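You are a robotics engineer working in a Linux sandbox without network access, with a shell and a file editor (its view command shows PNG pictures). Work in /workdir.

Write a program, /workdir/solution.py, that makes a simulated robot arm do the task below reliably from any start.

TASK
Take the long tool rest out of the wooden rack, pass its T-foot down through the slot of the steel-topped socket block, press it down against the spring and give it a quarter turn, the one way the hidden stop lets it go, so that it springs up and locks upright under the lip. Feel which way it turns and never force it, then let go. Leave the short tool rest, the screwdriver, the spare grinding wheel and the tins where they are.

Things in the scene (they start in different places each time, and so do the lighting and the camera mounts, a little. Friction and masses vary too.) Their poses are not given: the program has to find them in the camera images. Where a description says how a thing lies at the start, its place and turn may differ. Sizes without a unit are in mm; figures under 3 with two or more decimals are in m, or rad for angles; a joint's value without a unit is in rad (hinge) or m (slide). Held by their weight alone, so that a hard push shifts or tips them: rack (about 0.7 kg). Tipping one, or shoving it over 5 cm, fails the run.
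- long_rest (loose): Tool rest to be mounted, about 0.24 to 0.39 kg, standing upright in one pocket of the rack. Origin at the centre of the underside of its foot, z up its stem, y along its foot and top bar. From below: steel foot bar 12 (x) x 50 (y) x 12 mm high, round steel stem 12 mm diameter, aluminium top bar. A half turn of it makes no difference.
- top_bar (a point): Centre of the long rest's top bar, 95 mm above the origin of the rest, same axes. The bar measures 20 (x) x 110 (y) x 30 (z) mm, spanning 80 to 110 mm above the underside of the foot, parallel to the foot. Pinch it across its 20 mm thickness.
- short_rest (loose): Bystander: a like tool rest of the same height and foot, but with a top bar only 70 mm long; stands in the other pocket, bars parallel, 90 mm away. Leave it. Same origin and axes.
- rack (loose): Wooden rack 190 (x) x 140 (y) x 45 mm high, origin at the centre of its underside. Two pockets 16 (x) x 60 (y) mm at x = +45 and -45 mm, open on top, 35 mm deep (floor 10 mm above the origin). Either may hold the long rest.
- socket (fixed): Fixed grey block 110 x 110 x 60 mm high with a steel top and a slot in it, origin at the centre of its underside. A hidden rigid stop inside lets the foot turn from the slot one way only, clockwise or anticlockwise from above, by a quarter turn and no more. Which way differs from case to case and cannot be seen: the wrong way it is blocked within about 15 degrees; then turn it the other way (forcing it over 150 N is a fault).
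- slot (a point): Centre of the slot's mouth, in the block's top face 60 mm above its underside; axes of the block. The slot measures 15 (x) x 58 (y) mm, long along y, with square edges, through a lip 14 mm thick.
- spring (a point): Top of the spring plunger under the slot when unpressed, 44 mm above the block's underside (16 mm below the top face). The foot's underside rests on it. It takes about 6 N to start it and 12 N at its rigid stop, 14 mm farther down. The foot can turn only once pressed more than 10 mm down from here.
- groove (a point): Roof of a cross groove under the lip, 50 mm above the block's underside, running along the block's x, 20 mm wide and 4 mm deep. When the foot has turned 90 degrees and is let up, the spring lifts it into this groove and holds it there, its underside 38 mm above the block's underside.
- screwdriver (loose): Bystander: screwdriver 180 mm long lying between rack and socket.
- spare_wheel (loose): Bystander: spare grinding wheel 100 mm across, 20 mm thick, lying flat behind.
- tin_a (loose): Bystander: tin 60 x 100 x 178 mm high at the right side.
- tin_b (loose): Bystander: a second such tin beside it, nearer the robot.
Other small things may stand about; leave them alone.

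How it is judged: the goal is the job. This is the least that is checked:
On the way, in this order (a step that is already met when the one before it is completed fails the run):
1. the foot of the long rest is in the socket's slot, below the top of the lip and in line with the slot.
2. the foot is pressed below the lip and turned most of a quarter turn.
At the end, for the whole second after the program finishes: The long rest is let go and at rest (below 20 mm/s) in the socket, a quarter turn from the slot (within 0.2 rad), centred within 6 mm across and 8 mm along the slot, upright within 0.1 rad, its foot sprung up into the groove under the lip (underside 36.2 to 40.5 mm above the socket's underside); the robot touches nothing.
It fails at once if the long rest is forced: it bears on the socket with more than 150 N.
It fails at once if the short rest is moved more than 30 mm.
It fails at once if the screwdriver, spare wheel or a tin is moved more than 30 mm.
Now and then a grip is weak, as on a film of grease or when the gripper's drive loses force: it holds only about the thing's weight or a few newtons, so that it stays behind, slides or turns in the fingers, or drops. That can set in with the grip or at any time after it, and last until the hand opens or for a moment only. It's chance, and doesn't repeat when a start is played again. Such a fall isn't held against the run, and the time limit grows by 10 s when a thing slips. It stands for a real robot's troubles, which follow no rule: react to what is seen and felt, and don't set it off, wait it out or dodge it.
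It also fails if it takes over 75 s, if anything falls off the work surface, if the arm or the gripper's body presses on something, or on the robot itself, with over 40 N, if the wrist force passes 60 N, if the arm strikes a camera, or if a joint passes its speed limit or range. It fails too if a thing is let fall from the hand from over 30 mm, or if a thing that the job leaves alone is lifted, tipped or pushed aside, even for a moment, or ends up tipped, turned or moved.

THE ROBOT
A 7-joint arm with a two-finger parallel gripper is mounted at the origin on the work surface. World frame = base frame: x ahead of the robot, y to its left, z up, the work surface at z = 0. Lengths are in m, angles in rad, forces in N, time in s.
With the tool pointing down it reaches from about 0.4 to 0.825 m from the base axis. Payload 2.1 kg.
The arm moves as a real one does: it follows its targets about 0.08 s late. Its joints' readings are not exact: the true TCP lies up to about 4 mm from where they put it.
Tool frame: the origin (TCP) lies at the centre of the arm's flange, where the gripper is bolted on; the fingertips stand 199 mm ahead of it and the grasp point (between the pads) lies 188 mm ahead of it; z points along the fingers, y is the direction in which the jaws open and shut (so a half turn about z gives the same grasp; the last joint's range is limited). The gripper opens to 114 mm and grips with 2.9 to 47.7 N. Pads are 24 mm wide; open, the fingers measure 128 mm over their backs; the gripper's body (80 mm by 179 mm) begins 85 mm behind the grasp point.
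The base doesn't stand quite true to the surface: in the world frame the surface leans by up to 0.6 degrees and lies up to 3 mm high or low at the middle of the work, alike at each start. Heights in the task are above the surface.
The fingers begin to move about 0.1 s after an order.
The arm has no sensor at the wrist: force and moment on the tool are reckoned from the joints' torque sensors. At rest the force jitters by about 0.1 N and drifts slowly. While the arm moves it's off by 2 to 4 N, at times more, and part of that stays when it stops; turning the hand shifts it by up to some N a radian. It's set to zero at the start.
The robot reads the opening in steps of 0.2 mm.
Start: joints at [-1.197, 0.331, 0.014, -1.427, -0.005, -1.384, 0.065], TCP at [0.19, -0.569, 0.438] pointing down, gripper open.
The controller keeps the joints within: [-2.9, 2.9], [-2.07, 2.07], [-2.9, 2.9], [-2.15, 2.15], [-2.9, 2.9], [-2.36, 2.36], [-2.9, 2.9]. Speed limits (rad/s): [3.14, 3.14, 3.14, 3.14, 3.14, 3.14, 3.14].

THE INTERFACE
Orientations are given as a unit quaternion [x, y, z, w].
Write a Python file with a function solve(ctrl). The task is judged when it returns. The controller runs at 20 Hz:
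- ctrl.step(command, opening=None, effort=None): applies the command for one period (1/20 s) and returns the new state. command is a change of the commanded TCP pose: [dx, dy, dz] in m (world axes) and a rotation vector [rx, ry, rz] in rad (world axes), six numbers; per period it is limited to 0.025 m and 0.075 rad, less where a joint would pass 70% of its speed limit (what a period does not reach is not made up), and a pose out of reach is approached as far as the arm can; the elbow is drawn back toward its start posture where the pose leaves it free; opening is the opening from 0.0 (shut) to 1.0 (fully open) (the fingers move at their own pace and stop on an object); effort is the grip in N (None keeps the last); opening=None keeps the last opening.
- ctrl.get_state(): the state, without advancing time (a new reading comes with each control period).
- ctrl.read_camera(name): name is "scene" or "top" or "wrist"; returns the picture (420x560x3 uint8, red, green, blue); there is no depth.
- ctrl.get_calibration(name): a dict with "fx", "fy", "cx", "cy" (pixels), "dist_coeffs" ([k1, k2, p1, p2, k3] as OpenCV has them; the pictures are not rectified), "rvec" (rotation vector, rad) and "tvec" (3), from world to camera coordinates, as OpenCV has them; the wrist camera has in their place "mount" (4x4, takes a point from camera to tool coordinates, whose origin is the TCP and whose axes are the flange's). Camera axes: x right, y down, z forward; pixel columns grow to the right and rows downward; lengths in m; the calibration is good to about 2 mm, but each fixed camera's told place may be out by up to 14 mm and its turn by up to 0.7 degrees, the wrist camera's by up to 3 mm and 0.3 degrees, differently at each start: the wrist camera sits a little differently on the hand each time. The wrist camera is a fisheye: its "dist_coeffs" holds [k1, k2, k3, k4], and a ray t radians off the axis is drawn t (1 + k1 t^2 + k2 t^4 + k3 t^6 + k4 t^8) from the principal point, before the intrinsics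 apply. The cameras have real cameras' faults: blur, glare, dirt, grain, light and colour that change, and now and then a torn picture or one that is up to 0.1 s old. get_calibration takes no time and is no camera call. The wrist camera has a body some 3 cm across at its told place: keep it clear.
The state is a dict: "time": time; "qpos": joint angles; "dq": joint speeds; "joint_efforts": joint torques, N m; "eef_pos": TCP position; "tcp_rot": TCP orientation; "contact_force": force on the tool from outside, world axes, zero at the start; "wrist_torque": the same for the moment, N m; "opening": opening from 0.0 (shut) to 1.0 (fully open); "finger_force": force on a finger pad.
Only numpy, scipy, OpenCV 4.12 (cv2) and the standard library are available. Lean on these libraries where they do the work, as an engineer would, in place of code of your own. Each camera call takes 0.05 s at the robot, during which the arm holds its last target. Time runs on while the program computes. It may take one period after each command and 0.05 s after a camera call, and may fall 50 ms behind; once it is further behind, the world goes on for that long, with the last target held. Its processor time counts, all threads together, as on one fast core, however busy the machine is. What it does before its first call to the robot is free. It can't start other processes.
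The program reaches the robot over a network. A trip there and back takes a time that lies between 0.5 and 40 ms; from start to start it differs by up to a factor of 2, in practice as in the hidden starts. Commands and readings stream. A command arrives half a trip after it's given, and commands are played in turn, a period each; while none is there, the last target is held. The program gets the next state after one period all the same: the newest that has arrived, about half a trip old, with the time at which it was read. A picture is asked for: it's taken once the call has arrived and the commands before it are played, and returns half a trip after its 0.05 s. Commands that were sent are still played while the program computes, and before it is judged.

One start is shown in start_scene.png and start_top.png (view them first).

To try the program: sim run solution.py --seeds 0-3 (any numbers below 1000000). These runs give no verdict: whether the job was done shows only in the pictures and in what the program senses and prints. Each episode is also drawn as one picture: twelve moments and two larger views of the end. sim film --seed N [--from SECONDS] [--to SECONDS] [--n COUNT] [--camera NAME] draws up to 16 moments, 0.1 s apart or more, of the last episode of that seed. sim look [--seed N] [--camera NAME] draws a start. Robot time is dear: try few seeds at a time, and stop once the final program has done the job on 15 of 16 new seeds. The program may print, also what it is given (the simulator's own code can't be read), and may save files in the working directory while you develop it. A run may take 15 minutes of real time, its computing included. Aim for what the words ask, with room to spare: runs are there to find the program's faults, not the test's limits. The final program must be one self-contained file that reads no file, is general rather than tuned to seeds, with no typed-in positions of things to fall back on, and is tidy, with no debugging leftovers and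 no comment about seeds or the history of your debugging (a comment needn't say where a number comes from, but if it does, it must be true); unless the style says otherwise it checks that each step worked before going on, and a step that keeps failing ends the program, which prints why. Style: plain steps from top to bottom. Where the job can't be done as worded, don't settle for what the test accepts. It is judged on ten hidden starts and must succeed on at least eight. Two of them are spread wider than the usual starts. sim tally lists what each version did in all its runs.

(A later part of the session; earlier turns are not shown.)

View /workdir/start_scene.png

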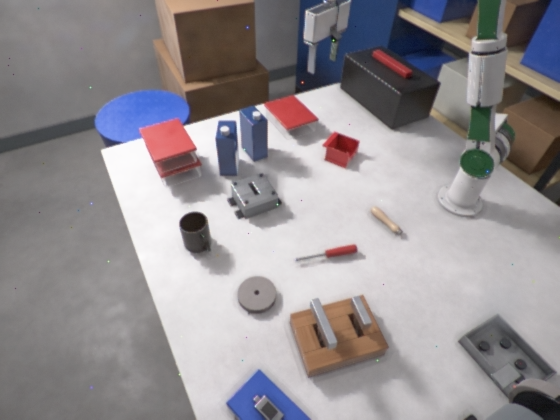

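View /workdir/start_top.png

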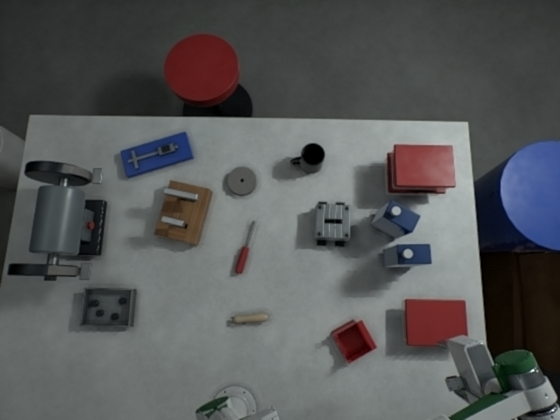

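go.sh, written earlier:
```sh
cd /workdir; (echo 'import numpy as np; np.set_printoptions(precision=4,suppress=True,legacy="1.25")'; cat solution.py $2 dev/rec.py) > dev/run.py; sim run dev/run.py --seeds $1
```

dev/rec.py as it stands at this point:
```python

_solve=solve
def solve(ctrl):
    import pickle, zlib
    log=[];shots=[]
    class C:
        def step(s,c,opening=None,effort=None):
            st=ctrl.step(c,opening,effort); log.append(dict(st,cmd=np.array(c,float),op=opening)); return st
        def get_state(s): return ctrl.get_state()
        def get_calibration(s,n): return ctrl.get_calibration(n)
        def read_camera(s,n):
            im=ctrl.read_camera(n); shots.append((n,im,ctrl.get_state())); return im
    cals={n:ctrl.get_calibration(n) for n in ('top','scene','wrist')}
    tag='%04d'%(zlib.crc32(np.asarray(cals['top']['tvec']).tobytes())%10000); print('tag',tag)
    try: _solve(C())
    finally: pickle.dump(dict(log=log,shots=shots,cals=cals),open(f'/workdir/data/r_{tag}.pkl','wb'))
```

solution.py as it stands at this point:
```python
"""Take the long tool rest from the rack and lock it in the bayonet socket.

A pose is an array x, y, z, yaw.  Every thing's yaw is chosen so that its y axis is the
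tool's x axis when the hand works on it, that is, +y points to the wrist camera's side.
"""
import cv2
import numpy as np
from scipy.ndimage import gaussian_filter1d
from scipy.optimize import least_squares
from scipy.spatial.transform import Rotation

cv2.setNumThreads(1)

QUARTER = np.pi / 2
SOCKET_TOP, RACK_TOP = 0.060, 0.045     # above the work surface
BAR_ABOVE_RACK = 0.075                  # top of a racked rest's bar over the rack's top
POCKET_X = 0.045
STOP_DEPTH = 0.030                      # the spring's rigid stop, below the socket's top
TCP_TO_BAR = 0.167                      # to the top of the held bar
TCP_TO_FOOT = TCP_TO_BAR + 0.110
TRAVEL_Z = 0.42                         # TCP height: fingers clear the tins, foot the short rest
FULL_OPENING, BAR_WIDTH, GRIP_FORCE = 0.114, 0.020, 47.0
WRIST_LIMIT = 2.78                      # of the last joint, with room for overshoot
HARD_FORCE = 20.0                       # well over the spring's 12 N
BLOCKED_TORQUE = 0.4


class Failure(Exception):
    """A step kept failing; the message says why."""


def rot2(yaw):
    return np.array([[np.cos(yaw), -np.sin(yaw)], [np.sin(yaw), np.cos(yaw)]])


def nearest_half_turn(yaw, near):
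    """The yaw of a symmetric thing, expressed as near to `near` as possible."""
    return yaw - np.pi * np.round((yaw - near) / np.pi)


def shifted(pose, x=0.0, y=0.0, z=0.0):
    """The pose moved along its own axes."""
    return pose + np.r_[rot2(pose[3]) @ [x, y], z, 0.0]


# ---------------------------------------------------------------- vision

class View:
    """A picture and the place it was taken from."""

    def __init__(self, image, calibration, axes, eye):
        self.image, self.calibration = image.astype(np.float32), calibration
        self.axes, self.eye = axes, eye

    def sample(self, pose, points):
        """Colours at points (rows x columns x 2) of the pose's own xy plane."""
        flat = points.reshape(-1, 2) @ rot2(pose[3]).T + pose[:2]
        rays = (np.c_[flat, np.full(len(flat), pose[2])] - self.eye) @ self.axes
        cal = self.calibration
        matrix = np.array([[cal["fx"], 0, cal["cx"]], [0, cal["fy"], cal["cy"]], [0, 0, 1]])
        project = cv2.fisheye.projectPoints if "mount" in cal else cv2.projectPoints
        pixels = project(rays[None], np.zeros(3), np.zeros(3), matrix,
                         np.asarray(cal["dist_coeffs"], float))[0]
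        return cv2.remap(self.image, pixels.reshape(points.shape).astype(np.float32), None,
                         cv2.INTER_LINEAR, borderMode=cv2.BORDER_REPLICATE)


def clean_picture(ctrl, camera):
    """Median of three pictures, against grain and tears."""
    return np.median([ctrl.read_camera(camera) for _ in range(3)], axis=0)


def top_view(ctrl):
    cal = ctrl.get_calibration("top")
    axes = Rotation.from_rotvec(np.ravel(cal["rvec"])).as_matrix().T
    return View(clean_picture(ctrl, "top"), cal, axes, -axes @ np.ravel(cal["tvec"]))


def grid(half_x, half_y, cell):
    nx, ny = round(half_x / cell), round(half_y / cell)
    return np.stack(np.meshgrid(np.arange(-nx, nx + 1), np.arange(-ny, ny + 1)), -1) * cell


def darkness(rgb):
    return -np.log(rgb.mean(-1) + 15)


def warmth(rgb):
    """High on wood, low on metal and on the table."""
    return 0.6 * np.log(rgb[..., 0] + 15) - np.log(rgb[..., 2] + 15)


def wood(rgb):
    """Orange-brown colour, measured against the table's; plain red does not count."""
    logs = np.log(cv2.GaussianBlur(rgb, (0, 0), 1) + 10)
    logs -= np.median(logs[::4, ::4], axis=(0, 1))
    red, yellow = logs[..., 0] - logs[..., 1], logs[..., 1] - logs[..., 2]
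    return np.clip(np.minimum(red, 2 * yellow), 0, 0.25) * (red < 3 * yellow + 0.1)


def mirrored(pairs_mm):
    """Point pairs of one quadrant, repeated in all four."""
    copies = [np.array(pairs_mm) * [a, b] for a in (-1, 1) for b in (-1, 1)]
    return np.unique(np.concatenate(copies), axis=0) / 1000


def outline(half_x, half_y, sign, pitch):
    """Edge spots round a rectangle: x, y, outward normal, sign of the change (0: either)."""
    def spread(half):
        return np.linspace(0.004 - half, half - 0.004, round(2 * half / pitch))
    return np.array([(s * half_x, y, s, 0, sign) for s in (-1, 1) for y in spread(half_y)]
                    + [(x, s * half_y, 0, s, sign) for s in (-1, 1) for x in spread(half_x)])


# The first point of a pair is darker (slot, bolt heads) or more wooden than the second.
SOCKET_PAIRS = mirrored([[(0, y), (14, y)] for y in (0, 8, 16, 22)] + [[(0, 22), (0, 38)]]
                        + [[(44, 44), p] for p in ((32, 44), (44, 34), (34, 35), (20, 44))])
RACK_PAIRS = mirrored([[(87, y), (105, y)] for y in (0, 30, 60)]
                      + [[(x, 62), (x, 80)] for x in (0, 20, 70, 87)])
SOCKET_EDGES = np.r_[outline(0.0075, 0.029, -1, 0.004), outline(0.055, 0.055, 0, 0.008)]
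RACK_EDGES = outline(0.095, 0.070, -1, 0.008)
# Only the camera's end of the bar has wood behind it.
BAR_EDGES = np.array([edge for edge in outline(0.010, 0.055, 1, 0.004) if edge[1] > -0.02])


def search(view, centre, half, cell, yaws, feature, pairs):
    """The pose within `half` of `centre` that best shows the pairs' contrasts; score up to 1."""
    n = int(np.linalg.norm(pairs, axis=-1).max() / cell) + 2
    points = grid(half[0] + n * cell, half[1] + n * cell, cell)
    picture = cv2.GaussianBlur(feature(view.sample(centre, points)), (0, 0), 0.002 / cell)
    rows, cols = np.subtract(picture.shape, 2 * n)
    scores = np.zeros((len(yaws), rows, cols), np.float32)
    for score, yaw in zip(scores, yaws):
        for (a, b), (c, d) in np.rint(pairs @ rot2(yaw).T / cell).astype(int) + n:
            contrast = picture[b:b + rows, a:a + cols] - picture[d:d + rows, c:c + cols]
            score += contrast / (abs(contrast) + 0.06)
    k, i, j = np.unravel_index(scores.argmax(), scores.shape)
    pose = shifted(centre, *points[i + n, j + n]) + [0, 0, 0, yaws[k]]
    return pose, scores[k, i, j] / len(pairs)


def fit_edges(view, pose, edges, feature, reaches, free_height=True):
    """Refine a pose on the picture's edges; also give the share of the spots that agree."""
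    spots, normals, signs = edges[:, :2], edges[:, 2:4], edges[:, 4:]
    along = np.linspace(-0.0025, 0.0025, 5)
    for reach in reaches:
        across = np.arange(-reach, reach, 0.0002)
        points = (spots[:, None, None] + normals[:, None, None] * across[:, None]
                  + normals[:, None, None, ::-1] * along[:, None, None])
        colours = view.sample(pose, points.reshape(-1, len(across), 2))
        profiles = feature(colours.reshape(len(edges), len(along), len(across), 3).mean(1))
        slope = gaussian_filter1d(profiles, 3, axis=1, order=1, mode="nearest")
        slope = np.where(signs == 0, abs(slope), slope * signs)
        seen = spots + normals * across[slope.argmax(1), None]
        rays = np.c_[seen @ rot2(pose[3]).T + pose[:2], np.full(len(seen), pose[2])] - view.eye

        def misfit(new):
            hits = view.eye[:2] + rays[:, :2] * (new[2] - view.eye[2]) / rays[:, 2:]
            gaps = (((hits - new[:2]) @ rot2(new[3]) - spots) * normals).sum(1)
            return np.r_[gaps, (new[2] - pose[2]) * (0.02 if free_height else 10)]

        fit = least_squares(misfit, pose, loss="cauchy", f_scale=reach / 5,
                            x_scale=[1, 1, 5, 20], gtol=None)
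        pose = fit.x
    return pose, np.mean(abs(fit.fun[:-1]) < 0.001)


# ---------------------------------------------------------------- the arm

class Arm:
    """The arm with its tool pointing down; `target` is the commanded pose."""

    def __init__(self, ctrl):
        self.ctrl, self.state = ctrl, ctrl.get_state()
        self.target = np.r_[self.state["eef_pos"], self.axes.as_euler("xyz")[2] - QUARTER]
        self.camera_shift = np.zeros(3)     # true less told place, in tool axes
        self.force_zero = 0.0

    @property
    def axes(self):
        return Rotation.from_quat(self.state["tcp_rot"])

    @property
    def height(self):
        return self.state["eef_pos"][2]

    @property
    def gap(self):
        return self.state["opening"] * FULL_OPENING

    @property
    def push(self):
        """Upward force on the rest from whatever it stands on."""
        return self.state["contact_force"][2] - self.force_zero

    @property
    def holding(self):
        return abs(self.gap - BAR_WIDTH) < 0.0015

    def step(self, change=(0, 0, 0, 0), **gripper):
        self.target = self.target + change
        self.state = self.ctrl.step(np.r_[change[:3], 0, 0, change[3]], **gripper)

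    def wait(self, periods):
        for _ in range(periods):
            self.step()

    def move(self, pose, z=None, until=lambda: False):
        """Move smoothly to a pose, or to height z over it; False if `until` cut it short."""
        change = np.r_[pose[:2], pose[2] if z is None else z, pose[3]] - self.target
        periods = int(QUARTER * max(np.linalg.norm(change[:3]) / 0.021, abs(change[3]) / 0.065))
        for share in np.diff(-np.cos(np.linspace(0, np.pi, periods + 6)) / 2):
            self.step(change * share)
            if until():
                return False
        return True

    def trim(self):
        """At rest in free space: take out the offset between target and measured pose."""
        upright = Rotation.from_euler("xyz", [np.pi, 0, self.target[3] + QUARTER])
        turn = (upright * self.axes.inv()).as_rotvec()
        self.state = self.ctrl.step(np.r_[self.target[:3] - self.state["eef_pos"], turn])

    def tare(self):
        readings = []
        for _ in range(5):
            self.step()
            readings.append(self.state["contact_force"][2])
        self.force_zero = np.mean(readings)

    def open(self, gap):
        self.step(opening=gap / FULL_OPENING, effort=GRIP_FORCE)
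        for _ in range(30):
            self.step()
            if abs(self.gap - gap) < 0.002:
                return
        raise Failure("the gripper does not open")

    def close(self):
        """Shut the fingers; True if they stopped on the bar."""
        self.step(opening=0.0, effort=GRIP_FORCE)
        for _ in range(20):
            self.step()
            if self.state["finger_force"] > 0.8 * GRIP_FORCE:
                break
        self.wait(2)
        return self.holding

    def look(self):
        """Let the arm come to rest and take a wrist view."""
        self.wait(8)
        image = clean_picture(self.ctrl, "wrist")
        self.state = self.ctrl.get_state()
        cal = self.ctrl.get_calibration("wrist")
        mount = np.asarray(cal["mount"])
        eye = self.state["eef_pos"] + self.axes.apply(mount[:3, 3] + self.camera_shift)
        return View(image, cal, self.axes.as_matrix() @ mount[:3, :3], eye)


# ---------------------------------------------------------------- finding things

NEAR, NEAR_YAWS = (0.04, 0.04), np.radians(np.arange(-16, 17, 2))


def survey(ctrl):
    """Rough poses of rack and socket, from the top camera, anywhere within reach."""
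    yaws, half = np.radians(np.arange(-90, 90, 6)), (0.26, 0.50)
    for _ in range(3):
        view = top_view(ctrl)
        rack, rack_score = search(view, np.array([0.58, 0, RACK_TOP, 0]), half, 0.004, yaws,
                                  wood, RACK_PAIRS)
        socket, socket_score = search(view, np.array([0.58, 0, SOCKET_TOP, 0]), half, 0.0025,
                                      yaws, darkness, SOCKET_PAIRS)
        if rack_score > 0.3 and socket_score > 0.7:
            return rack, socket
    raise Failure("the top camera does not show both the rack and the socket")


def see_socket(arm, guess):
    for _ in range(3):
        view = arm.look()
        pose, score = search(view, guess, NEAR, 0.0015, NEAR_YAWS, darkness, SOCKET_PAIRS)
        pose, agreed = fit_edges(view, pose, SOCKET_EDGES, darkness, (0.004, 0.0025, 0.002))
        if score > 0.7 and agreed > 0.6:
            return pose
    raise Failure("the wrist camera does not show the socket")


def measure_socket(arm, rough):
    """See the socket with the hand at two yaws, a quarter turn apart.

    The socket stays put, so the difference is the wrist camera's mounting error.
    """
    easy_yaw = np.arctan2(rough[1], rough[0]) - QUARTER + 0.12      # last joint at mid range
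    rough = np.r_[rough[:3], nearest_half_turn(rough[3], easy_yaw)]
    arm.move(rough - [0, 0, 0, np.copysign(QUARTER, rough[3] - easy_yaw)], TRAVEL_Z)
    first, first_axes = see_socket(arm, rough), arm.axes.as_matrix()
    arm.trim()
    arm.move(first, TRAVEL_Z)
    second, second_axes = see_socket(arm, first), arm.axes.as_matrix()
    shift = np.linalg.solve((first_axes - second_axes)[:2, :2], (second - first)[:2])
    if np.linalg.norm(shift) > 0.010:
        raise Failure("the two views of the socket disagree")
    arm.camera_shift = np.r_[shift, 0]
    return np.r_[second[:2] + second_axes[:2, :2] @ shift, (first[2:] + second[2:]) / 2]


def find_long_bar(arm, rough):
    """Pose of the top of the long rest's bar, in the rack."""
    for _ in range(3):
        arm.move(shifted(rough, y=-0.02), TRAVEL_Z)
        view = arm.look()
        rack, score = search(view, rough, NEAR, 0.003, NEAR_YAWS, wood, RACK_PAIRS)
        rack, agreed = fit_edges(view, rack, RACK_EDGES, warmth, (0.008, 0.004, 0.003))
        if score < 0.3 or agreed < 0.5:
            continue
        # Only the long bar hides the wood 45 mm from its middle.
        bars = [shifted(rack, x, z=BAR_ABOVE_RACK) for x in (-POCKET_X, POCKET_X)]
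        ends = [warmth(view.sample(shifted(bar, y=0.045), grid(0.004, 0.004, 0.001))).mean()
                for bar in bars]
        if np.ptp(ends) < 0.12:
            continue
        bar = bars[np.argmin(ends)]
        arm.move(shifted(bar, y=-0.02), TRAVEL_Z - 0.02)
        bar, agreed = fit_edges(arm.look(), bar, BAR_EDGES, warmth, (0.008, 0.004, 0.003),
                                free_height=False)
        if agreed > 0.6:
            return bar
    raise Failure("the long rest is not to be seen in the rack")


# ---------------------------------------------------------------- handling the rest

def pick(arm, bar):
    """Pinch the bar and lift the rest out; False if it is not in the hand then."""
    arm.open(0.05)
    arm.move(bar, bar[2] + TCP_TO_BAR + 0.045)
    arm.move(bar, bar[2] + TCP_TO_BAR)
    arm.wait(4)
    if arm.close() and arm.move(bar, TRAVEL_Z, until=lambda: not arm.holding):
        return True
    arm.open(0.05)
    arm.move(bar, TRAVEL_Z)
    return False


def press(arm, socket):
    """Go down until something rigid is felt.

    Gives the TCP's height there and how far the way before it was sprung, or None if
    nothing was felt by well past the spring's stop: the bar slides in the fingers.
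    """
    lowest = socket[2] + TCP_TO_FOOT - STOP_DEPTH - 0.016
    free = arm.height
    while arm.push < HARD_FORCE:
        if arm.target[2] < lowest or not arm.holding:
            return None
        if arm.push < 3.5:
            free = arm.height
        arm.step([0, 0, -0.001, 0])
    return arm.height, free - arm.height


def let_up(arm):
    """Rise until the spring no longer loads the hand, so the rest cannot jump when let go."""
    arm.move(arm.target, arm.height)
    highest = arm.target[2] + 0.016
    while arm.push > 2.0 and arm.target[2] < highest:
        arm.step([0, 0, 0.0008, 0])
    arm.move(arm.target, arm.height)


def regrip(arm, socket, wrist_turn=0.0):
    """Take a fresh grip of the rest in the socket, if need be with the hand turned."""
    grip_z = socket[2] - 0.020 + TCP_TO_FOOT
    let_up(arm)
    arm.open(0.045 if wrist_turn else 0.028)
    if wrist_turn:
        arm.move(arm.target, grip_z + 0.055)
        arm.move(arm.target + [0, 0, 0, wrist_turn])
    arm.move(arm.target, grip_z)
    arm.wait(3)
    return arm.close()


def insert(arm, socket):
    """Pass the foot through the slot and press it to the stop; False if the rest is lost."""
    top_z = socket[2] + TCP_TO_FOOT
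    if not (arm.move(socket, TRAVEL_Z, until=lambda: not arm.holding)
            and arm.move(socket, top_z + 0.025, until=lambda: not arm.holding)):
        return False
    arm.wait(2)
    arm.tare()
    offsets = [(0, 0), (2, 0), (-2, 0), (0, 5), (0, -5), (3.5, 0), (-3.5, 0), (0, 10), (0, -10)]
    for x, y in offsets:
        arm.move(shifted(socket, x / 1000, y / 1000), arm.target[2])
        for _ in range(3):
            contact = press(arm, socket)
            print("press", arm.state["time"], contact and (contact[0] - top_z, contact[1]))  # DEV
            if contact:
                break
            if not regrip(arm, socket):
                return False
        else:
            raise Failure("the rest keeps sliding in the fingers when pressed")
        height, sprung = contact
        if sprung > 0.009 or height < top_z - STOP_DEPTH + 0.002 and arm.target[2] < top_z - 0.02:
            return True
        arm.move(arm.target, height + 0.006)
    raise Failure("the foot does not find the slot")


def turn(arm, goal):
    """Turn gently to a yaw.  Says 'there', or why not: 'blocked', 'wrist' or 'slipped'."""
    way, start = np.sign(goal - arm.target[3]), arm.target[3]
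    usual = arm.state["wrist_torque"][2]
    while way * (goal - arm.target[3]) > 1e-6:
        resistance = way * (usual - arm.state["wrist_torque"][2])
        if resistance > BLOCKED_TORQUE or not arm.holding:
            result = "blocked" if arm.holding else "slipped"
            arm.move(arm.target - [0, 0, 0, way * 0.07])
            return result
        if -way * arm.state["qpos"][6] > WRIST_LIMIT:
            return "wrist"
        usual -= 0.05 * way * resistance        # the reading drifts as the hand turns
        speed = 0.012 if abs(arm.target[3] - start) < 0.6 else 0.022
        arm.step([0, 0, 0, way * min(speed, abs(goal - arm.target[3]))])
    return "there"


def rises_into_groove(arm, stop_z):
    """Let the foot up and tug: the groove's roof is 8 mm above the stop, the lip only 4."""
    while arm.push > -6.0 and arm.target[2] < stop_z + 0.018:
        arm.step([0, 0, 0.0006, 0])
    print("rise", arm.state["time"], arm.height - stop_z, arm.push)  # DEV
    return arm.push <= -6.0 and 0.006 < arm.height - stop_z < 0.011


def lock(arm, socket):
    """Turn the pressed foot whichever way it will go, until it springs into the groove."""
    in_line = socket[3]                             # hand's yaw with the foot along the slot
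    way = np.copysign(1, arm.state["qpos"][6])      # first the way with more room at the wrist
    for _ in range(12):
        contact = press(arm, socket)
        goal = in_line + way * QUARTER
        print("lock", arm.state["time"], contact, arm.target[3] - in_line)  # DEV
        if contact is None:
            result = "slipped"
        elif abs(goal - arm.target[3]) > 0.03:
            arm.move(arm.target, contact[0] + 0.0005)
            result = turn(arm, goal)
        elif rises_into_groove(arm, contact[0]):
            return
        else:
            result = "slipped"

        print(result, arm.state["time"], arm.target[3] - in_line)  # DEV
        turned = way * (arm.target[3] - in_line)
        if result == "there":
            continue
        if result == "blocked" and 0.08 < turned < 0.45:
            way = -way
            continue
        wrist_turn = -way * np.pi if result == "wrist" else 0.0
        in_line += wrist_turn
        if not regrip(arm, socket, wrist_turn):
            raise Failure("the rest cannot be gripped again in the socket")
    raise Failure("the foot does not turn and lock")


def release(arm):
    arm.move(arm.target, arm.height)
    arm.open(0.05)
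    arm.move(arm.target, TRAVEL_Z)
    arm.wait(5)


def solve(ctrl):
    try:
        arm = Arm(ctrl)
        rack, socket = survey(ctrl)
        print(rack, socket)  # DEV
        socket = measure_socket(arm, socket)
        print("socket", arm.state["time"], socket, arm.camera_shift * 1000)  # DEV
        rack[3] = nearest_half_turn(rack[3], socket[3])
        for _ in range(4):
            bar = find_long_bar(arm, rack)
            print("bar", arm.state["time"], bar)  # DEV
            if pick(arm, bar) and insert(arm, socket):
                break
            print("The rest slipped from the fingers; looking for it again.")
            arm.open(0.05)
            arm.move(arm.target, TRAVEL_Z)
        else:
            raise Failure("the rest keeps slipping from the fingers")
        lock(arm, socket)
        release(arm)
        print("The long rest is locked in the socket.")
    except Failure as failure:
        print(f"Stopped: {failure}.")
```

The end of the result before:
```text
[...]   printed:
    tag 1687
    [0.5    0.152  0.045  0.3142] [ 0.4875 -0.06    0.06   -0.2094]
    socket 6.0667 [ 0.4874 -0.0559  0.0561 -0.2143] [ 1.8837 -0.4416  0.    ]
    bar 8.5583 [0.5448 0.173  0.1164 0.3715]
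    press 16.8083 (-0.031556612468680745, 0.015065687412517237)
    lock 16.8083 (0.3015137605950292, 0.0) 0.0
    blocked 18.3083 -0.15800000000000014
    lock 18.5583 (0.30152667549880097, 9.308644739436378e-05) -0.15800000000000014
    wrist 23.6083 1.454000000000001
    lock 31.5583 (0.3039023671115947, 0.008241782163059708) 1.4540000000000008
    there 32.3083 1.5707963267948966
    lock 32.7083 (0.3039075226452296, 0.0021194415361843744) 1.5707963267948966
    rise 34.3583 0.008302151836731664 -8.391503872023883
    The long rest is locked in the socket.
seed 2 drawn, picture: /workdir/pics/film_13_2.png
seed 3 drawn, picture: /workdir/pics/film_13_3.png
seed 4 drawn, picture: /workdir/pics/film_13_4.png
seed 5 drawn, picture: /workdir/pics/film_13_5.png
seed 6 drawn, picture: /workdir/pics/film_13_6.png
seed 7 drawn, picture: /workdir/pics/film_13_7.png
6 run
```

```bash
cd /workdir; python3 dev/plot.py 8595 16 35; python3 dev/plot.py 6882 9 26; sim film --seed 6 --from 21 --to 35 --n 12 --camera wrist
```

View /tmp/p_8595.png

View /tmp/p_6882.png

```text
picture: /workdir/pics/part_0_6.png
```

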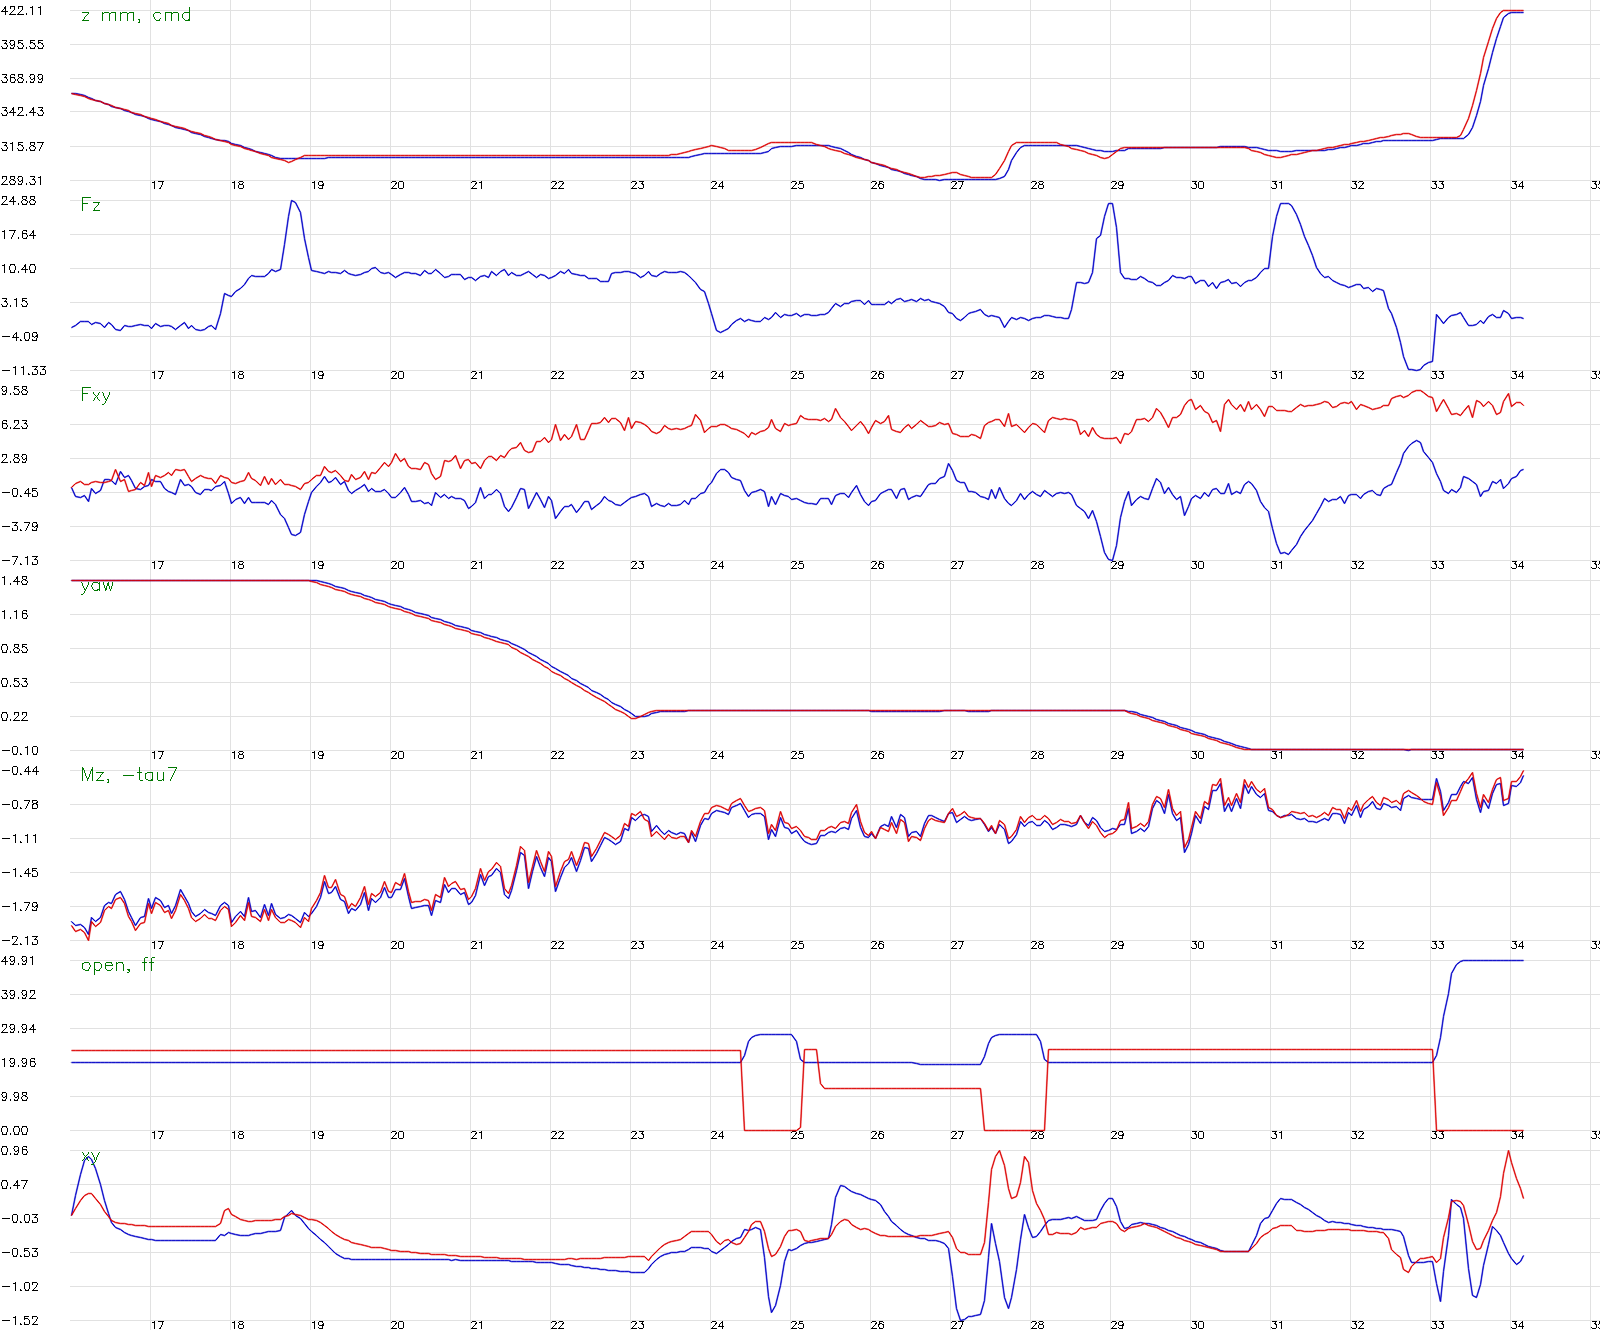

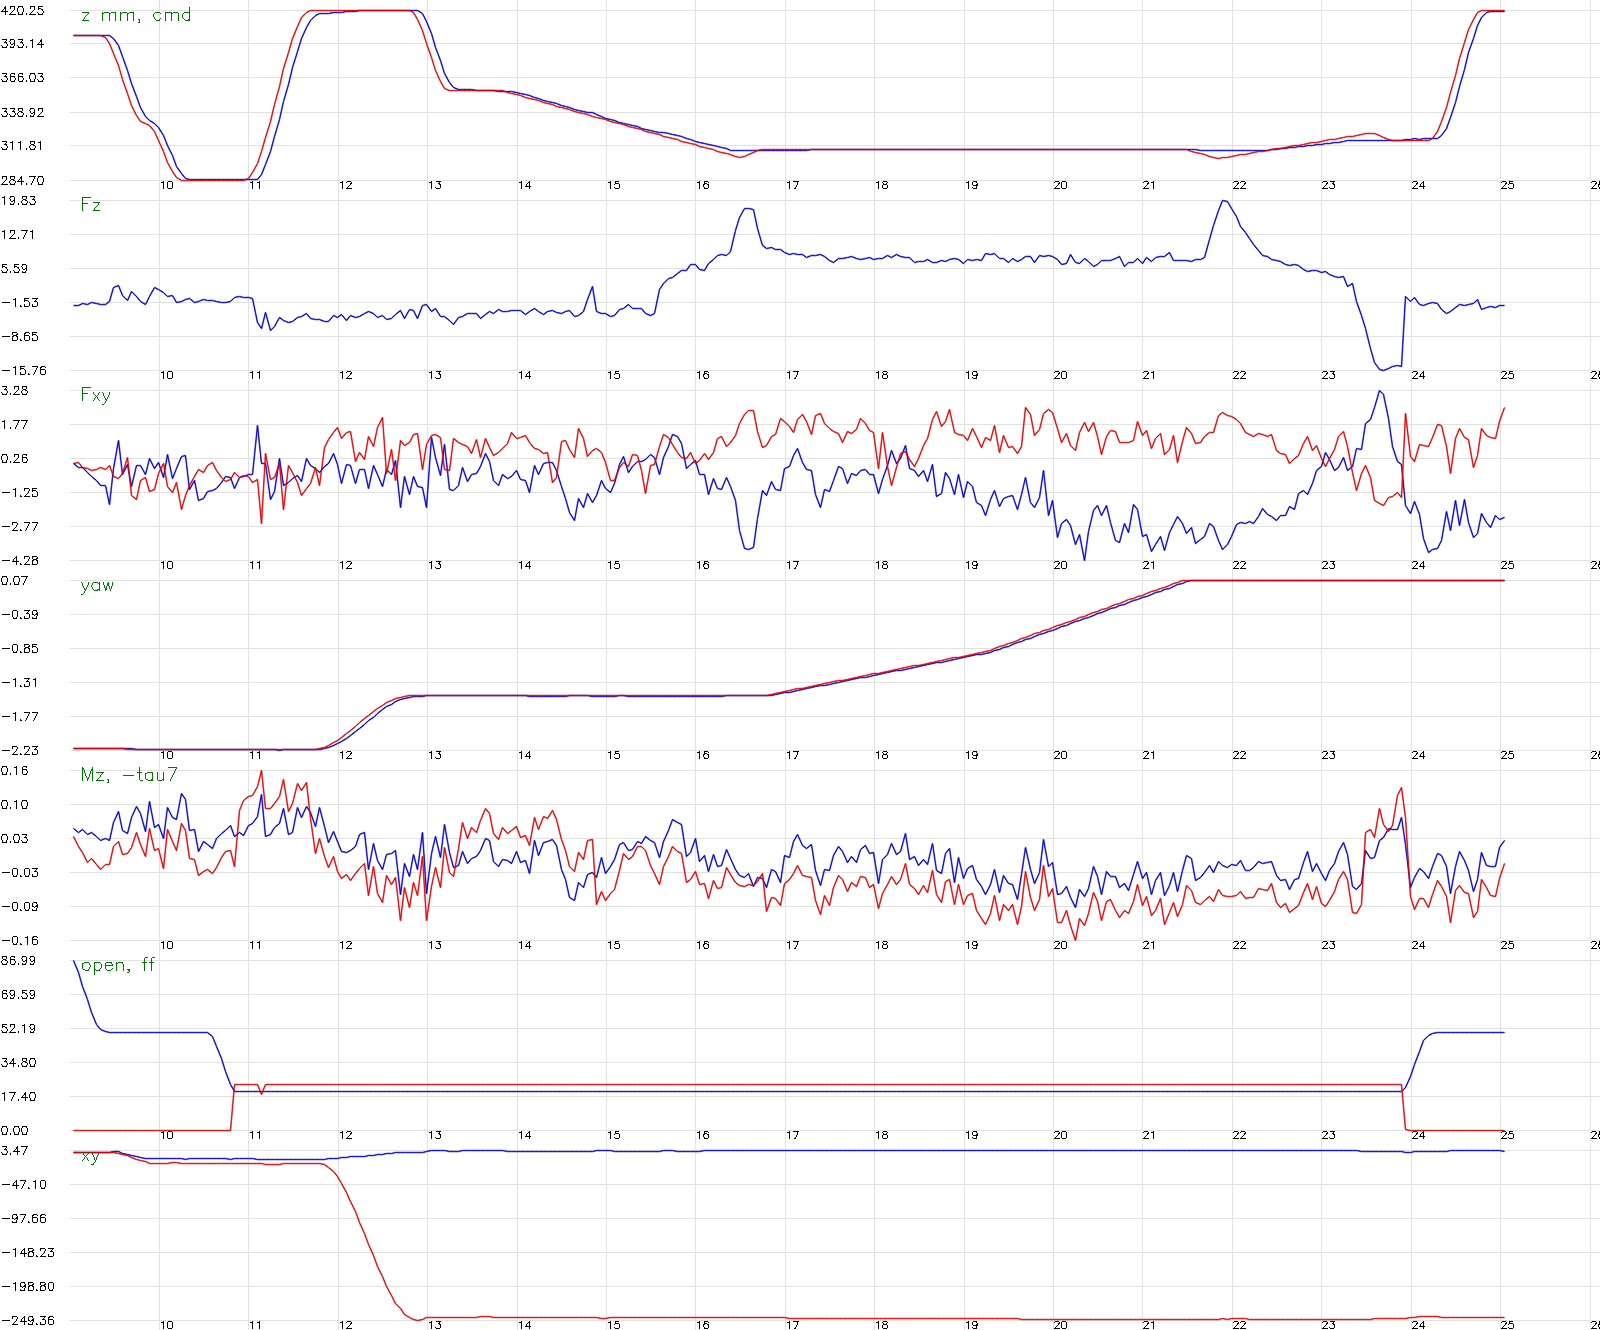

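```bash
cd /workdir; python3 - <<'E'
import pickle,numpy as np
from scipy.spatial.transform import Rotation as R
np.set_printoptions(precision=3,suppress=True,linewidth=220)
for tag,a,b in (('1687',17,19.3),('3079',27.3,28.6),('9551',28.3,29.6),('8595',18.9,23.2)):
    L=pickle.load(open(f'data/r_{tag}.pkl','rb'))['log']; g=lambda k:np.array([s[k] for s in L]); t=g('time'); m=(t>=a)&(t<=b)
    yaw=np.unwrap(R.from_quat(g('tcp_rot')).as_euler('xyz')[:,2]); c=np.cumsum(g('cmd')[:,5])
    print(tag); print('lag',(c-yaw)[m]-(c-yaw)[m][0]); print('dq',g('dq')[m,6]); print('M',g('wrist_torque')[m,2]-g('wrist_torque')[m,2][0])
L=pickle.load(open(f'data/r_6882.pkl','rb'))['log']
print([(round(s['time'],2),round(s['finger_force'],1)) for s in L if 10.7<s['time']<11.5])
E
```

```text
1687
lag [ 0.    -0.    -0.011 -0.016 -0.018 -0.019 -0.021 -0.021 -0.021 -0.021 -0.021 -0.021 -0.021 -0.022 -0.022 -0.022 -0.022 -0.023 -0.026 -0.027 -0.031 -0.019 -0.004  0.01   0.02   0.02   0.013  0.006  0.002  0.001  0.001
  0.     0.     0.    -0.    -0.    -0.001  0.011  0.016  0.018  0.019  0.019  0.019  0.02   0.023  0.028]
dq [-0.001  0.015  0.073  0.178  0.216  0.229  0.235  0.231  0.23   0.229  0.231  0.23   0.23   0.234  0.231  0.231  0.231  0.174  0.182  0.092  0.607  0.089 -0.    -0.124 -0.217 -0.243 -0.189 -0.098 -0.036 -0.012 -0.03
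 -0.013 -0.002  0.002 -0.002  0.007  0.002 -0.031 -0.169 -0.209 -0.222 -0.233 -0.229 -0.208 -0.125 -0.321]
M [ 0.    -0.017  0.007  0.048 -0.027 -0.021  0.05   0.087  0.096  0.076  0.047  0.024  0.062  0.068  0.076  0.099  0.117  0.121  0.251  0.346  0.462  0.603  0.608  0.49   0.284  0.061 -0.029  0.016  0.008  0.04   0.032
  0.05   0.077  0.084  0.082  0.059  0.03   0.012  0.079  0.087  0.047 -0.013 -0.009  0.011 -0.02  -0.044]
3079
lag [ 0.    -0.015 -0.03  -0.031 -0.032 -0.032 -0.032 -0.032 -0.032 -0.032 -0.032 -0.032 -0.032 -0.032 -0.035 -0.039 -0.044 -0.049 -0.055 -0.047 -0.043 -0.041 -0.04  -0.035 -0.023]
dq [ 0.002  0.025  0.058  0.248  0.268  0.274  0.278  0.281  0.277  0.279  0.277  0.28   0.28   0.277  0.215  0.197  0.189  0.191  0.186  0.135  0.057  0.014  0.007  0.    -0.047]
M [ 0.     0.003  0.008 -0.022 -0.027 -0.038 -0.023 -0.021 -0.001  0.024 -0.055 -0.061 -0.024 -0.013  0.064  0.209  0.408  0.647  0.871  1.04   1.074  1.098  1.105  1.113  1.051]
9551
lag [0.    0.    0.015 0.03  0.031 0.032 0.032 0.032 0.032 0.032 0.032 0.033 0.033 0.033 0.033 0.034 0.038 0.043 0.048 0.054 0.045 0.041 0.039 0.038 0.033]
dq [-0.    -0.     0.002 -0.175 -0.251 -0.274 -0.276 -0.282 -0.281 -0.282 -0.282 -0.24  -0.281 -0.286 -0.284 -0.22  -0.211 -0.205 -0.216 -0.217 -0.137 -0.063 -0.015 -0.008  0.001]
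M [ 0.     0.005 -0.005 -0.029 -0.033 -0.046  0.003 -0.048 -0.028  0.018  0.045 -0.031 -0.003  0.019  0.034  0.013 -0.122 -0.318 -0.55  -0.713 -0.963 -1.019 -1.03  -1.027 -1.025]
8595
lag [ 0.     0.    -0.012 -0.024 -0.027 -0.027 -0.027 -0.027 -0.027 -0.027 -0.027 -0.027 -0.027 -0.027 -0.027 -0.027 -0.027 -0.027 -0.027 -0.027 -0.027 -0.027 -0.027 -0.027 -0.027 -0.027 -0.027 -0.027 -0.027 -0.027 -0.027
 -0.027 -0.027 -0.027 -0.027 -0.027 -0.027 -0.027 -0.027 -0.027 -0.027 -0.027 -0.027 -0.027 -0.027 -0.027 -0.027 -0.027 -0.027 -0.027 -0.027 -0.027 -0.036 -0.04  -0.042 -0.042 -0.042 -0.042 -0.042 -0.042 -0.042 -0.042
 -0.042 -0.042 -0.042 -0.042 -0.042 -0.042 -0.042 -0.042 -0.042 -0.042 -0.042 -0.042 -0.042 -0.042 -0.042 -0.042 -0.042 -0.042 -0.042 -0.042 -0.042 -0.018  0.001  0.016]
dq [-0.004 -0.004  0.022 -0.016  0.24   0.228  0.232  0.23   0.231  0.234  0.233  0.232  0.232  0.232  0.234  0.232  0.232  0.233  0.23   0.233  0.235  0.235  0.233  0.234  0.235  0.235  0.234  0.234  0.237  0.233  0.234
  0.233  0.237  0.233  0.235  0.237  0.235  0.233  0.233  0.236  0.236  0.234  0.235  0.234  0.236  0.235  0.236  0.234  0.234  0.237  0.236  0.238  0.306  0.385  0.418  0.426  0.429  0.433  0.43   0.433  0.429  0.428
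  0.431  0.431  0.43   0.432  0.43   0.43   0.432  0.429  0.43   0.433  0.43   0.432  0.428  0.43   0.431  0.43   0.434  0.432  0.432  0.429  0.43   0.271 -0.018 -0.008]
M [ 0.    -0.039 -0.011  0.056  0.148  0.314  0.194  0.203  0.261  0.133  0.109 -0.009  0.037  0.017  0.085  0.202  0.021  0.137  0.097  0.147  0.248  0.149  0.151  0.234  0.229  0.335  0.163  0.045  0.054  0.063  0.072
  0.074 -0.029  0.121  0.098  0.283  0.199  0.239  0.244  0.176  0.201  0.079  0.104  0.172  0.376  0.267  0.359  0.374  0.442  0.4    0.182  0.136  0.215  0.42   0.594  0.564  0.236  0.406  0.561  0.452  0.355  0.547
  0.505  0.206  0.351  0.451  0.484  0.546  0.413  0.515  0.647  0.635  0.507  0.586  0.667  0.745  0.723  0.707  0.683  0.707  0.833  0.818  0.947  0.914  0.965  0.979]
[(10.74, 0.0), (10.79, 0.0), (10.84, 46.8), (10.89, 46.8), (10.94, 46.8), (10.99, 46.8), (11.04, 46.8), (11.09, 46.8), (11.14, 36.8), (11.19, 47.0), (11.24, 47.0), (11.29, 47.0), (11.34, 47.0), (11.39, 47.0), (11.44, 47.0), (11.49, 47.0)]
```

```bash
cd /workdir; python3 - <<'E'
s=open('solution.py').read()
def rep(a,b):
    global s
    assert s.count(a)==1,a
    s=s.replace(a,b)
rep('BLOCKED_TORQUE = 0.4\n','STALL_TORQUE, MOST_TORQUE = 0.3, 0.8    # with the wrist slowing down, and in any case\n')
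rep('''STOP_DEPTH = 0.030                      # the spring's rigid stop, below the socket's top
''','''SPRING_DEPTH, LIP_DEPTH, STOP_DEPTH = 0.016, 0.026, 0.030   # foot's underside below the top
''')
rep('''    def step(self, change''','''    @property
    def firm(self):
        return self.holding and self.state["finger_force"] > 0.8 * GRIP_FORCE

    def step(self, change''')
rep('''    arm.wait(4)
    if arm.close() and arm.move(bar, TRAVEL_Z, until=lambda: not arm.holding):
        return True
    arm.open(0.05)
    arm.move(bar, TRAVEL_Z)
    return False
''','''    for _ in range(3):
        arm.wait(4)
        if not arm.close():
            return False
        arm.move(bar, grip_z + 0.018)       # the foot is still in its pocket
        if arm.firm:
            return arm.move(bar, TRAVEL_Z, until=lambda: not arm.holding)
        print("The grip is weak; setting the rest back to grip it again.")
        arm.move(bar, grip_z + 0.003, until=lambda: arm.state["contact_force"][2] > HARD_FORCE)
        arm.open(0.03)
        arm.move(bar, grip_z)
    return False
''')
rep('''    arm.open(0.05)
    arm.move(bar, bar[2] + TCP_TO_BAR + 0.045)
    arm.move(bar, bar[2] + TCP_TO_BAR)
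''','''    grip_z = bar[2] + TCP_TO_BAR
    arm.open(0.05)
    arm.move(bar, grip_z + 0.045)
    arm.move(bar, grip_z)
''')
rep('def regrip(arm, socket, wrist_turn=0.0):','def regrip(arm, socket, foot_depth, wrist_turn=0.0):')
rep('socket[2] - 0.020 + TCP_TO_FOOT','socket[2] - foot_depth + TCP_TO_FOOT')
a=s.index('        for _ in range(3):\n            contact = press'); b=s.index('    raise Failure("the foot does not find')
s=s[:a]+'''        for _ in range(4):
            height, sprung = press(arm, socket)
            print("press", arm.state["time"], height and height - top_z, sprung)  # DEV
            if height and sprung < 0.009:
                break                       # on the steel top, beside the slot
            if height and abs(top_z - STOP_DEPTH - height) < 0.009:
                return True
            print("The bar has slid in the fingers; gripping it again.")
            if not arm.holding or not regrip(arm, socket, SPRING_DEPTH):
                return False
        else:
            raise Failure("the rest keeps sliding in the fingers when pressed")
        arm.move(arm.target, height + 0.006)
'''+s[b:]
rep("            return None\n","            return None, None\n")
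a=s.index('def turn('); b=s.index('def rises_into')
s=s[:a]+'''def turn(arm, in_line, way):
    """Turn gently toward the quarter.  Says 'there', or 'blocked', 'wrist' or 'slipped'."""
    usual, periods = arm.state["wrist_torque"][2], 0
    while (turned := way * (arm.target[3] - in_line)) < QUARTER - 1e-6:
        resistance = way * (usual - arm.state["wrist_torque"][2])
        stalled = periods > 5 and abs(arm.state["dq"][6]) < 0.2
        if resistance > (STALL_TORQUE if stalled else MOST_TORQUE) or not arm.holding:
            result = "blocked" if arm.holding else "slipped"
            arm.move(arm.target - [0, 0, 0, way * 0.06])
            return result
        if -way * arm.state["qpos"][6] > WRIST_LIMIT:
            return "wrist"
        usual -= 0.07 * way * resistance        # the reading drifts as the hand turns
        speed = 0.012 if turned < WRONG_WAY_ANGLE else 0.022
        arm.step([0, 0, 0, way * min(speed, QUARTER - turned)])
        periods += 1
    return "there"


'''+s[b:]
rep('HARD_FORCE = 20.0','WRONG_WAY_ANGLE = 0.45                  # the wrong way is blocked well before this\nHARD_FORCE = 20.0')
a=s.index('        contact = press(arm, socket)\n        goal'); b=s.index('            raise Failure("the rest cannot be gripped again')
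s=s[:a]+'''        stop_z, _ = press(arm, socket)
        print("lock", arm.state["time"], stop_z, arm.target[3] - in_line)  # DEV
        if stop_z is None:
            result = "slipped"
        elif way * (arm.target[3] - in_line) < QUARTER - 0.03:
            arm.move(arm.target, stop_z + 0.0005)
            result = turn(arm, in_line, way)
        elif rises_into_groove(arm, stop_z):
            return
        else:
            result = "slipped"

        print(result, arm.state["time"], arm.target[3] - in_line)  # DEV
        turned = way * (arm.target[3] - in_line)
        if result == "there":
            continue
        if result == "blocked" and 0.08 < turned < WRONG_WAY_ANGLE:
            print("Blocked this way; turning the other way.")
            way = -way
            continue
        print(f"Gripping again ({result}).")
        wrist_turn = -way * np.pi if result == "wrist" else 0.0
        in_line += wrist_turn
        if not regrip(arm, socket, LIP_DEPTH if abs(turned) > 0.08 else SPRING_DEPTH, wrist_turn):
'''+s[b:]
open('solution.py','w').write(s)
s=open('dev/rec.py').read()
s=s.replace("    finally: pickle","""    finally:
      w=[(round(s['time'],2),round(s['finger_force'])) for s in log if 1<s['finger_force']<42]; print('weak',w[:2],w[-1:],len(w))
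      pickle""")
open('dev/rec.py','w').write(s)
E
bash dev/go.sh 8-19 | grep -v drawn
```

```text
seed 8: ran (40.04 s, 0.17 s of it while the program computed)
  peaks (forces smoothed over 0.04 s; joint_speed as a share of its limit): {'wrist_N': 23.96, 'joint_speed': 0.38}
  printed:
    tag 2471
    [ 0.504  -0.2     0.045  -0.4189] [0.5375 0.2325 0.06   0.2094]
    socket 7.1833 [0.534  0.2398 0.0558 0.2298] [ 2.0793 -0.7382  0.    ]
    bar 10.6833 [ 0.4627 -0.1717  0.116  -0.3923]
    press 19.9333 -0.032491284024304234 0.018458869531796596
    lock 19.9333 0.30033045246581513 -2.7755575615628914e-17
    blocked 21.4833 -0.1800000000000001
    Blocked this way; turning the other way.
    lock 21.8333 0.3003300742822206 -0.1800000000000001
    wrist 27.2333 1.5560000000000014
    Gripping again (wrist).
    lock 35.2833 0.2971099493124765 1.5560000000000007
    rise 37.1833 0.00835212713736111 -7.7650088615988135
    The long rest is locked in the socket.
    weak [] [] 0
seed 9: ran (14.32 s, 0.2 s of it while the program computed)
  peaks (forces smoothed over 0.04 s; joint_speed as a share of its limit): {'wrist_N': 1.32, 'joint_speed': 0.36}
  printed:
    tag 2929
    [0.524  0.236  0.045  0.1047] [ 0.4475 -0.2375  0.06    0.2094]
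    socket 5.6667 [ 0.4359 -0.2434  0.0553 -2.9201] [-0.0959 -2.7856  0.    ]
    Stopped: the long rest is not to be seen in the rack.
    weak [] [] 0
seed 10: ran (29.37 s, 0.23 s of it while the program computed)
  peaks (forces smoothed over 0.04 s; joint_speed as a share of its limit): {'wrist_N': 24.64, 'joint_speed': 0.38}
  printed:
    tag 1036
    [ 0.612  -0.172   0.045   0.3142] [ 0.64    0.1925  0.06   -0.3142]
    socket 7.275 [ 0.64    0.191   0.0532 -0.2754] [2.7035 0.9552 0.    ]
    bar 10.4667 [ 0.5761 -0.1926  0.1135  0.317 ]
    press 19.5167 -0.028722243681466753 0.014277480784940677
    lock 19.5167 0.3014449363711905 -5.551115123125783e-17
    there 24.2167 -1.5707963267948966
    lock 24.6167 0.30143394546084507 -1.5707963267948966
    rise 26.5167 0.008325136672710676 -8.418673172123395
    The long rest is locked in the socket.
    weak [] [] 0
seed 11: ran (29.02 s, 0.21 s of it while the program computed)
  peaks (forces smoothed over 0.04 s; joint_speed as a share of its limit): {'wrist_N': 22.21, 'joint_speed': 0.37}
  printed:
    tag 1503
    [ 0.504  -0.208   0.045  -0.4189] [ 0.55    0.1925  0.06   -0.4189]
    socket 7.125 [ 0.5647  0.1928  0.0553 -0.3758] [ 3.2271 -3.0948  0.    ]
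    bar 10.4167 [ 0.4823 -0.1912  0.114  -0.4482]
    press 19.4667 -0.029922623055243402 0.014407296372718204
    lock 19.4667 0.30235985614095395 -5.551115123125783e-17
    there 24.1667 -1.5707963267948966
    lock 24.4667 0.30241390937286594 -1.5707963267948966
    rise 26.1667 0.00824816005085005 -6.862626561557028
    The long rest is locked in the socket.
    weak [] [] 0
seed 12: ran (39.13 s, 0.19 s of it while the program computed)
  peaks (forces smoothed over 0.04 s; joint_speed as a share of its limit): {'wrist_N': 22.25, 'joint_speed': 0.38}
  printed:
    tag 3183
    [ 0.592   0.248   0.045  -0.4189] [ 0.565  -0.1975  0.06   -0.3142]
    socket 5.9667 [ 0.5676 -0.2063  0.0578 -0.2544] [1.0835 1.0578 0.    ]
    bar 9.3667 [ 0.6387  0.2266  0.1192 -0.3659]
    press 18.5667 -0.03139025447672422 0.014889523244304426
    lock 18.5667 0.30336250152423166 0.0
    blocked 20.1667 -0.19200000000000017
    Blocked this way; turning the other way.
    lock 20.4167 0.30337935186198295 -0.19200000000000017
    wrist 25.2667 1.2920000000000007
    Gripping again (wrist).
    lock 32.9167 0.3029664829531289 1.2920000000000007
    there 33.8167 1.5707963267948966
    lock 34.3667 0.30293495554203065 1.5707963267948966
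    rise 36.2667 0.008321546522753187 -7.992586253834344
    The long rest is locked in the socket.
    weak [] [] 0
seed 13: ran (38.3 s, 0.15 s of it while the program computed)
  peaks (forces smoothed over 0.04 s; joint_speed as a share of its limit): {'wrist_N': 22.04, 'joint_speed': 0.39}
  printed:
    tag 8413
    [ 0.592   0.284   0.045  -0.5236] [ 0.525  -0.17    0.06   -0.2094]
    socket 5.8417 [ 0.5123 -0.1777  0.0547 -0.187 ] [ 1.5748 -1.7154  0.    ]
    bar 9.3417 [ 0.543   0.3004  0.1177 -0.5832]
    press 18.3417 -0.024764926890349037 0.014250302958522365
    lock 18.3417 0.3069058724015079 0.0
    blocked 19.8917 -0.18000000000000016
    Blocked this way; turning the other way.
    lock 20.0917 0.3069286009025548 -0.18000000000000016
    wrist 24.6917 1.2040000000000006
    Gripping again (wrist).
    lock 32.1917 0.300472552814383 1.204000000000001
    there 33.2917 1.5707963267948966
    lock 33.7417 0.30046731673902577 1.5707963267948966
    rise 35.4417 0.008045179511737499 -6.368957672590749
    The long rest is locked in the socket.
    weak [(13.14, 40), (13.19, 29)] [(13.19, 29)] 2
seed 14: ran (14.29 s, 0.27 s of it while the program computed)
  peaks (forces smoothed over 0.04 s; joint_speed as a share of its limit): {'wrist_N': 1.28, 'joint_speed': 0.36}
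  printed:
    tag 5930
    [0.64   0.128  0.045  0.3142] [ 0.505  -0.2     0.06    0.3142]
    socket 5.8333 [ 0.5043 -0.2101  0.0562 -2.8512] [-0.1372 -1.5233  0.    ]
    Stopped: the long rest is not to be seen in the rack.
    weak [] [] 0
seed 15: ran (16.01 s, 0.28 s of it while the program computed)
  peaks (forces smoothed over 0.04 s; joint_speed as a share of its limit): {'wrist_N': 1.57, 'joint_speed': 0.36}
  printed:
    tag 9175
    [ 0.628  -0.26    0.045   0.2094] [ 0.6525  0.2025  0.06   -0.3142]
    socket 7.2333 [ 0.6506  0.1981  0.0569 -0.3632] [1.8026 1.7869 0.    ]
    Stopped: the long rest is not to be seen in the rack.
    weak [] [] 0
seed 16: ran (27.57 s, 0.21 s of it while the program computed)
  peaks (forces smoothed over 0.04 s; joint_speed as a share of its limit): {'wrist_N': 20.19, 'joint_speed': 0.37}
  printed:
    tag 6810
    [0.492  0.136  0.045  0.3142] [ 0.45   -0.34    0.06   -0.1047]
    socket 5.3083 [ 0.46   -0.3272  0.0574 -3.2649] [ 1.0864 -0.6482  0.    ]
    bar 8.9083 [ 0.4562  0.1384  0.1181 -2.7935]
    press 18.2083 -0.03194002666277257 0.014464651505597337
    lock 18.2083 0.3024426536369248 -4.440892098500626e-16
    there 22.9083 1.5707963267948966
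    lock 23.2083 0.30237694473340554 1.5707963267948966
    rise 24.7083 0.008276795003111903 -6.951091623634498
    The long rest is locked in the socket.
    weak [] [] 0
seed 17: ran (29.76 s, 0.19 s of it while the program computed)
  peaks (forces smoothed over 0.04 s; joint_speed as a share of its limit): {'wrist_N': 23.95, 'joint_speed': 0.38}
  printed:
    tag 8934
    [ 0.504  -0.212   0.045  -0.3142] [ 0.4925  0.075   0.06   -0.1047]
    socket 6.55 [ 0.5051  0.0682  0.0594 -0.1054] [-0.6512 -0.7808  0.    ]
    bar 9.4 [ 0.4766 -0.2062  0.1175 -0.3132]
    press 17.95 -0.030752771973114712 0.014287018528560291
    lock 17.95 0.3056466162324284 0.0
    blocked 19.45 -0.16800000000000012
    Blocked this way; turning the other way.
    lock 19.75 0.305634652680401 -0.16800000000000012
    there 25.15 1.5707963267948966
    lock 25.4 0.30563486990946775 1.5707963267948966
    rise 26.95 0.008310556507434397 -9.426053769519429
    The long rest is locked in the socket.
    weak [] [] 0
seed 18: ran (14.94 s, 0.18 s of it while the program computed)
  peaks (forces smoothed over 0.04 s; joint_speed as a share of its limit): {'wrist_N': 1.52, 'joint_speed': 0.37}
  printed:
    tag 4925
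    [0.628  0.272  0.045  0.2094] [ 0.5975 -0.2175  0.06   -0.3142]
    socket 5.925 [ 0.597  -0.2225  0.0562 -0.3351] [ 4.2953 -0.0147  0.    ]
    Stopped: the long rest is not to be seen in the rack.
    weak [] [] 0
seed 19: ran (27.9 s, 0.2 s of it while the program computed)
  peaks (forces smoothed over 0.04 s; joint_speed as a share of its limit): {'wrist_N': 22.52, 'joint_speed': 0.38}
  printed:
    tag 4870
    [0.556  0.356  0.045  0.2094] [ 0.4125 -0.155   0.06   -0.3142]
    socket 5.6083 [ 0.4007 -0.1667  0.0545 -0.3547] [ 0.2979 -0.2189  0.    ]
    bar 9.3917 [0.4969 0.3409 0.1175 0.1424]
    press 18.7417 -0.029684524619364328 0.014318155784459385
    lock 18.7417 0.3018166768173839 5.551115123125783e-17
    there 23.4417 -1.5707963267948966
    lock 23.6417 0.30184122769975946 -1.5707963267948966
    rise 25.0417 0.008197774106079414 -10.251450924836572
    The long rest is locked in the socket.
    weak [] [] 0
12 run
```

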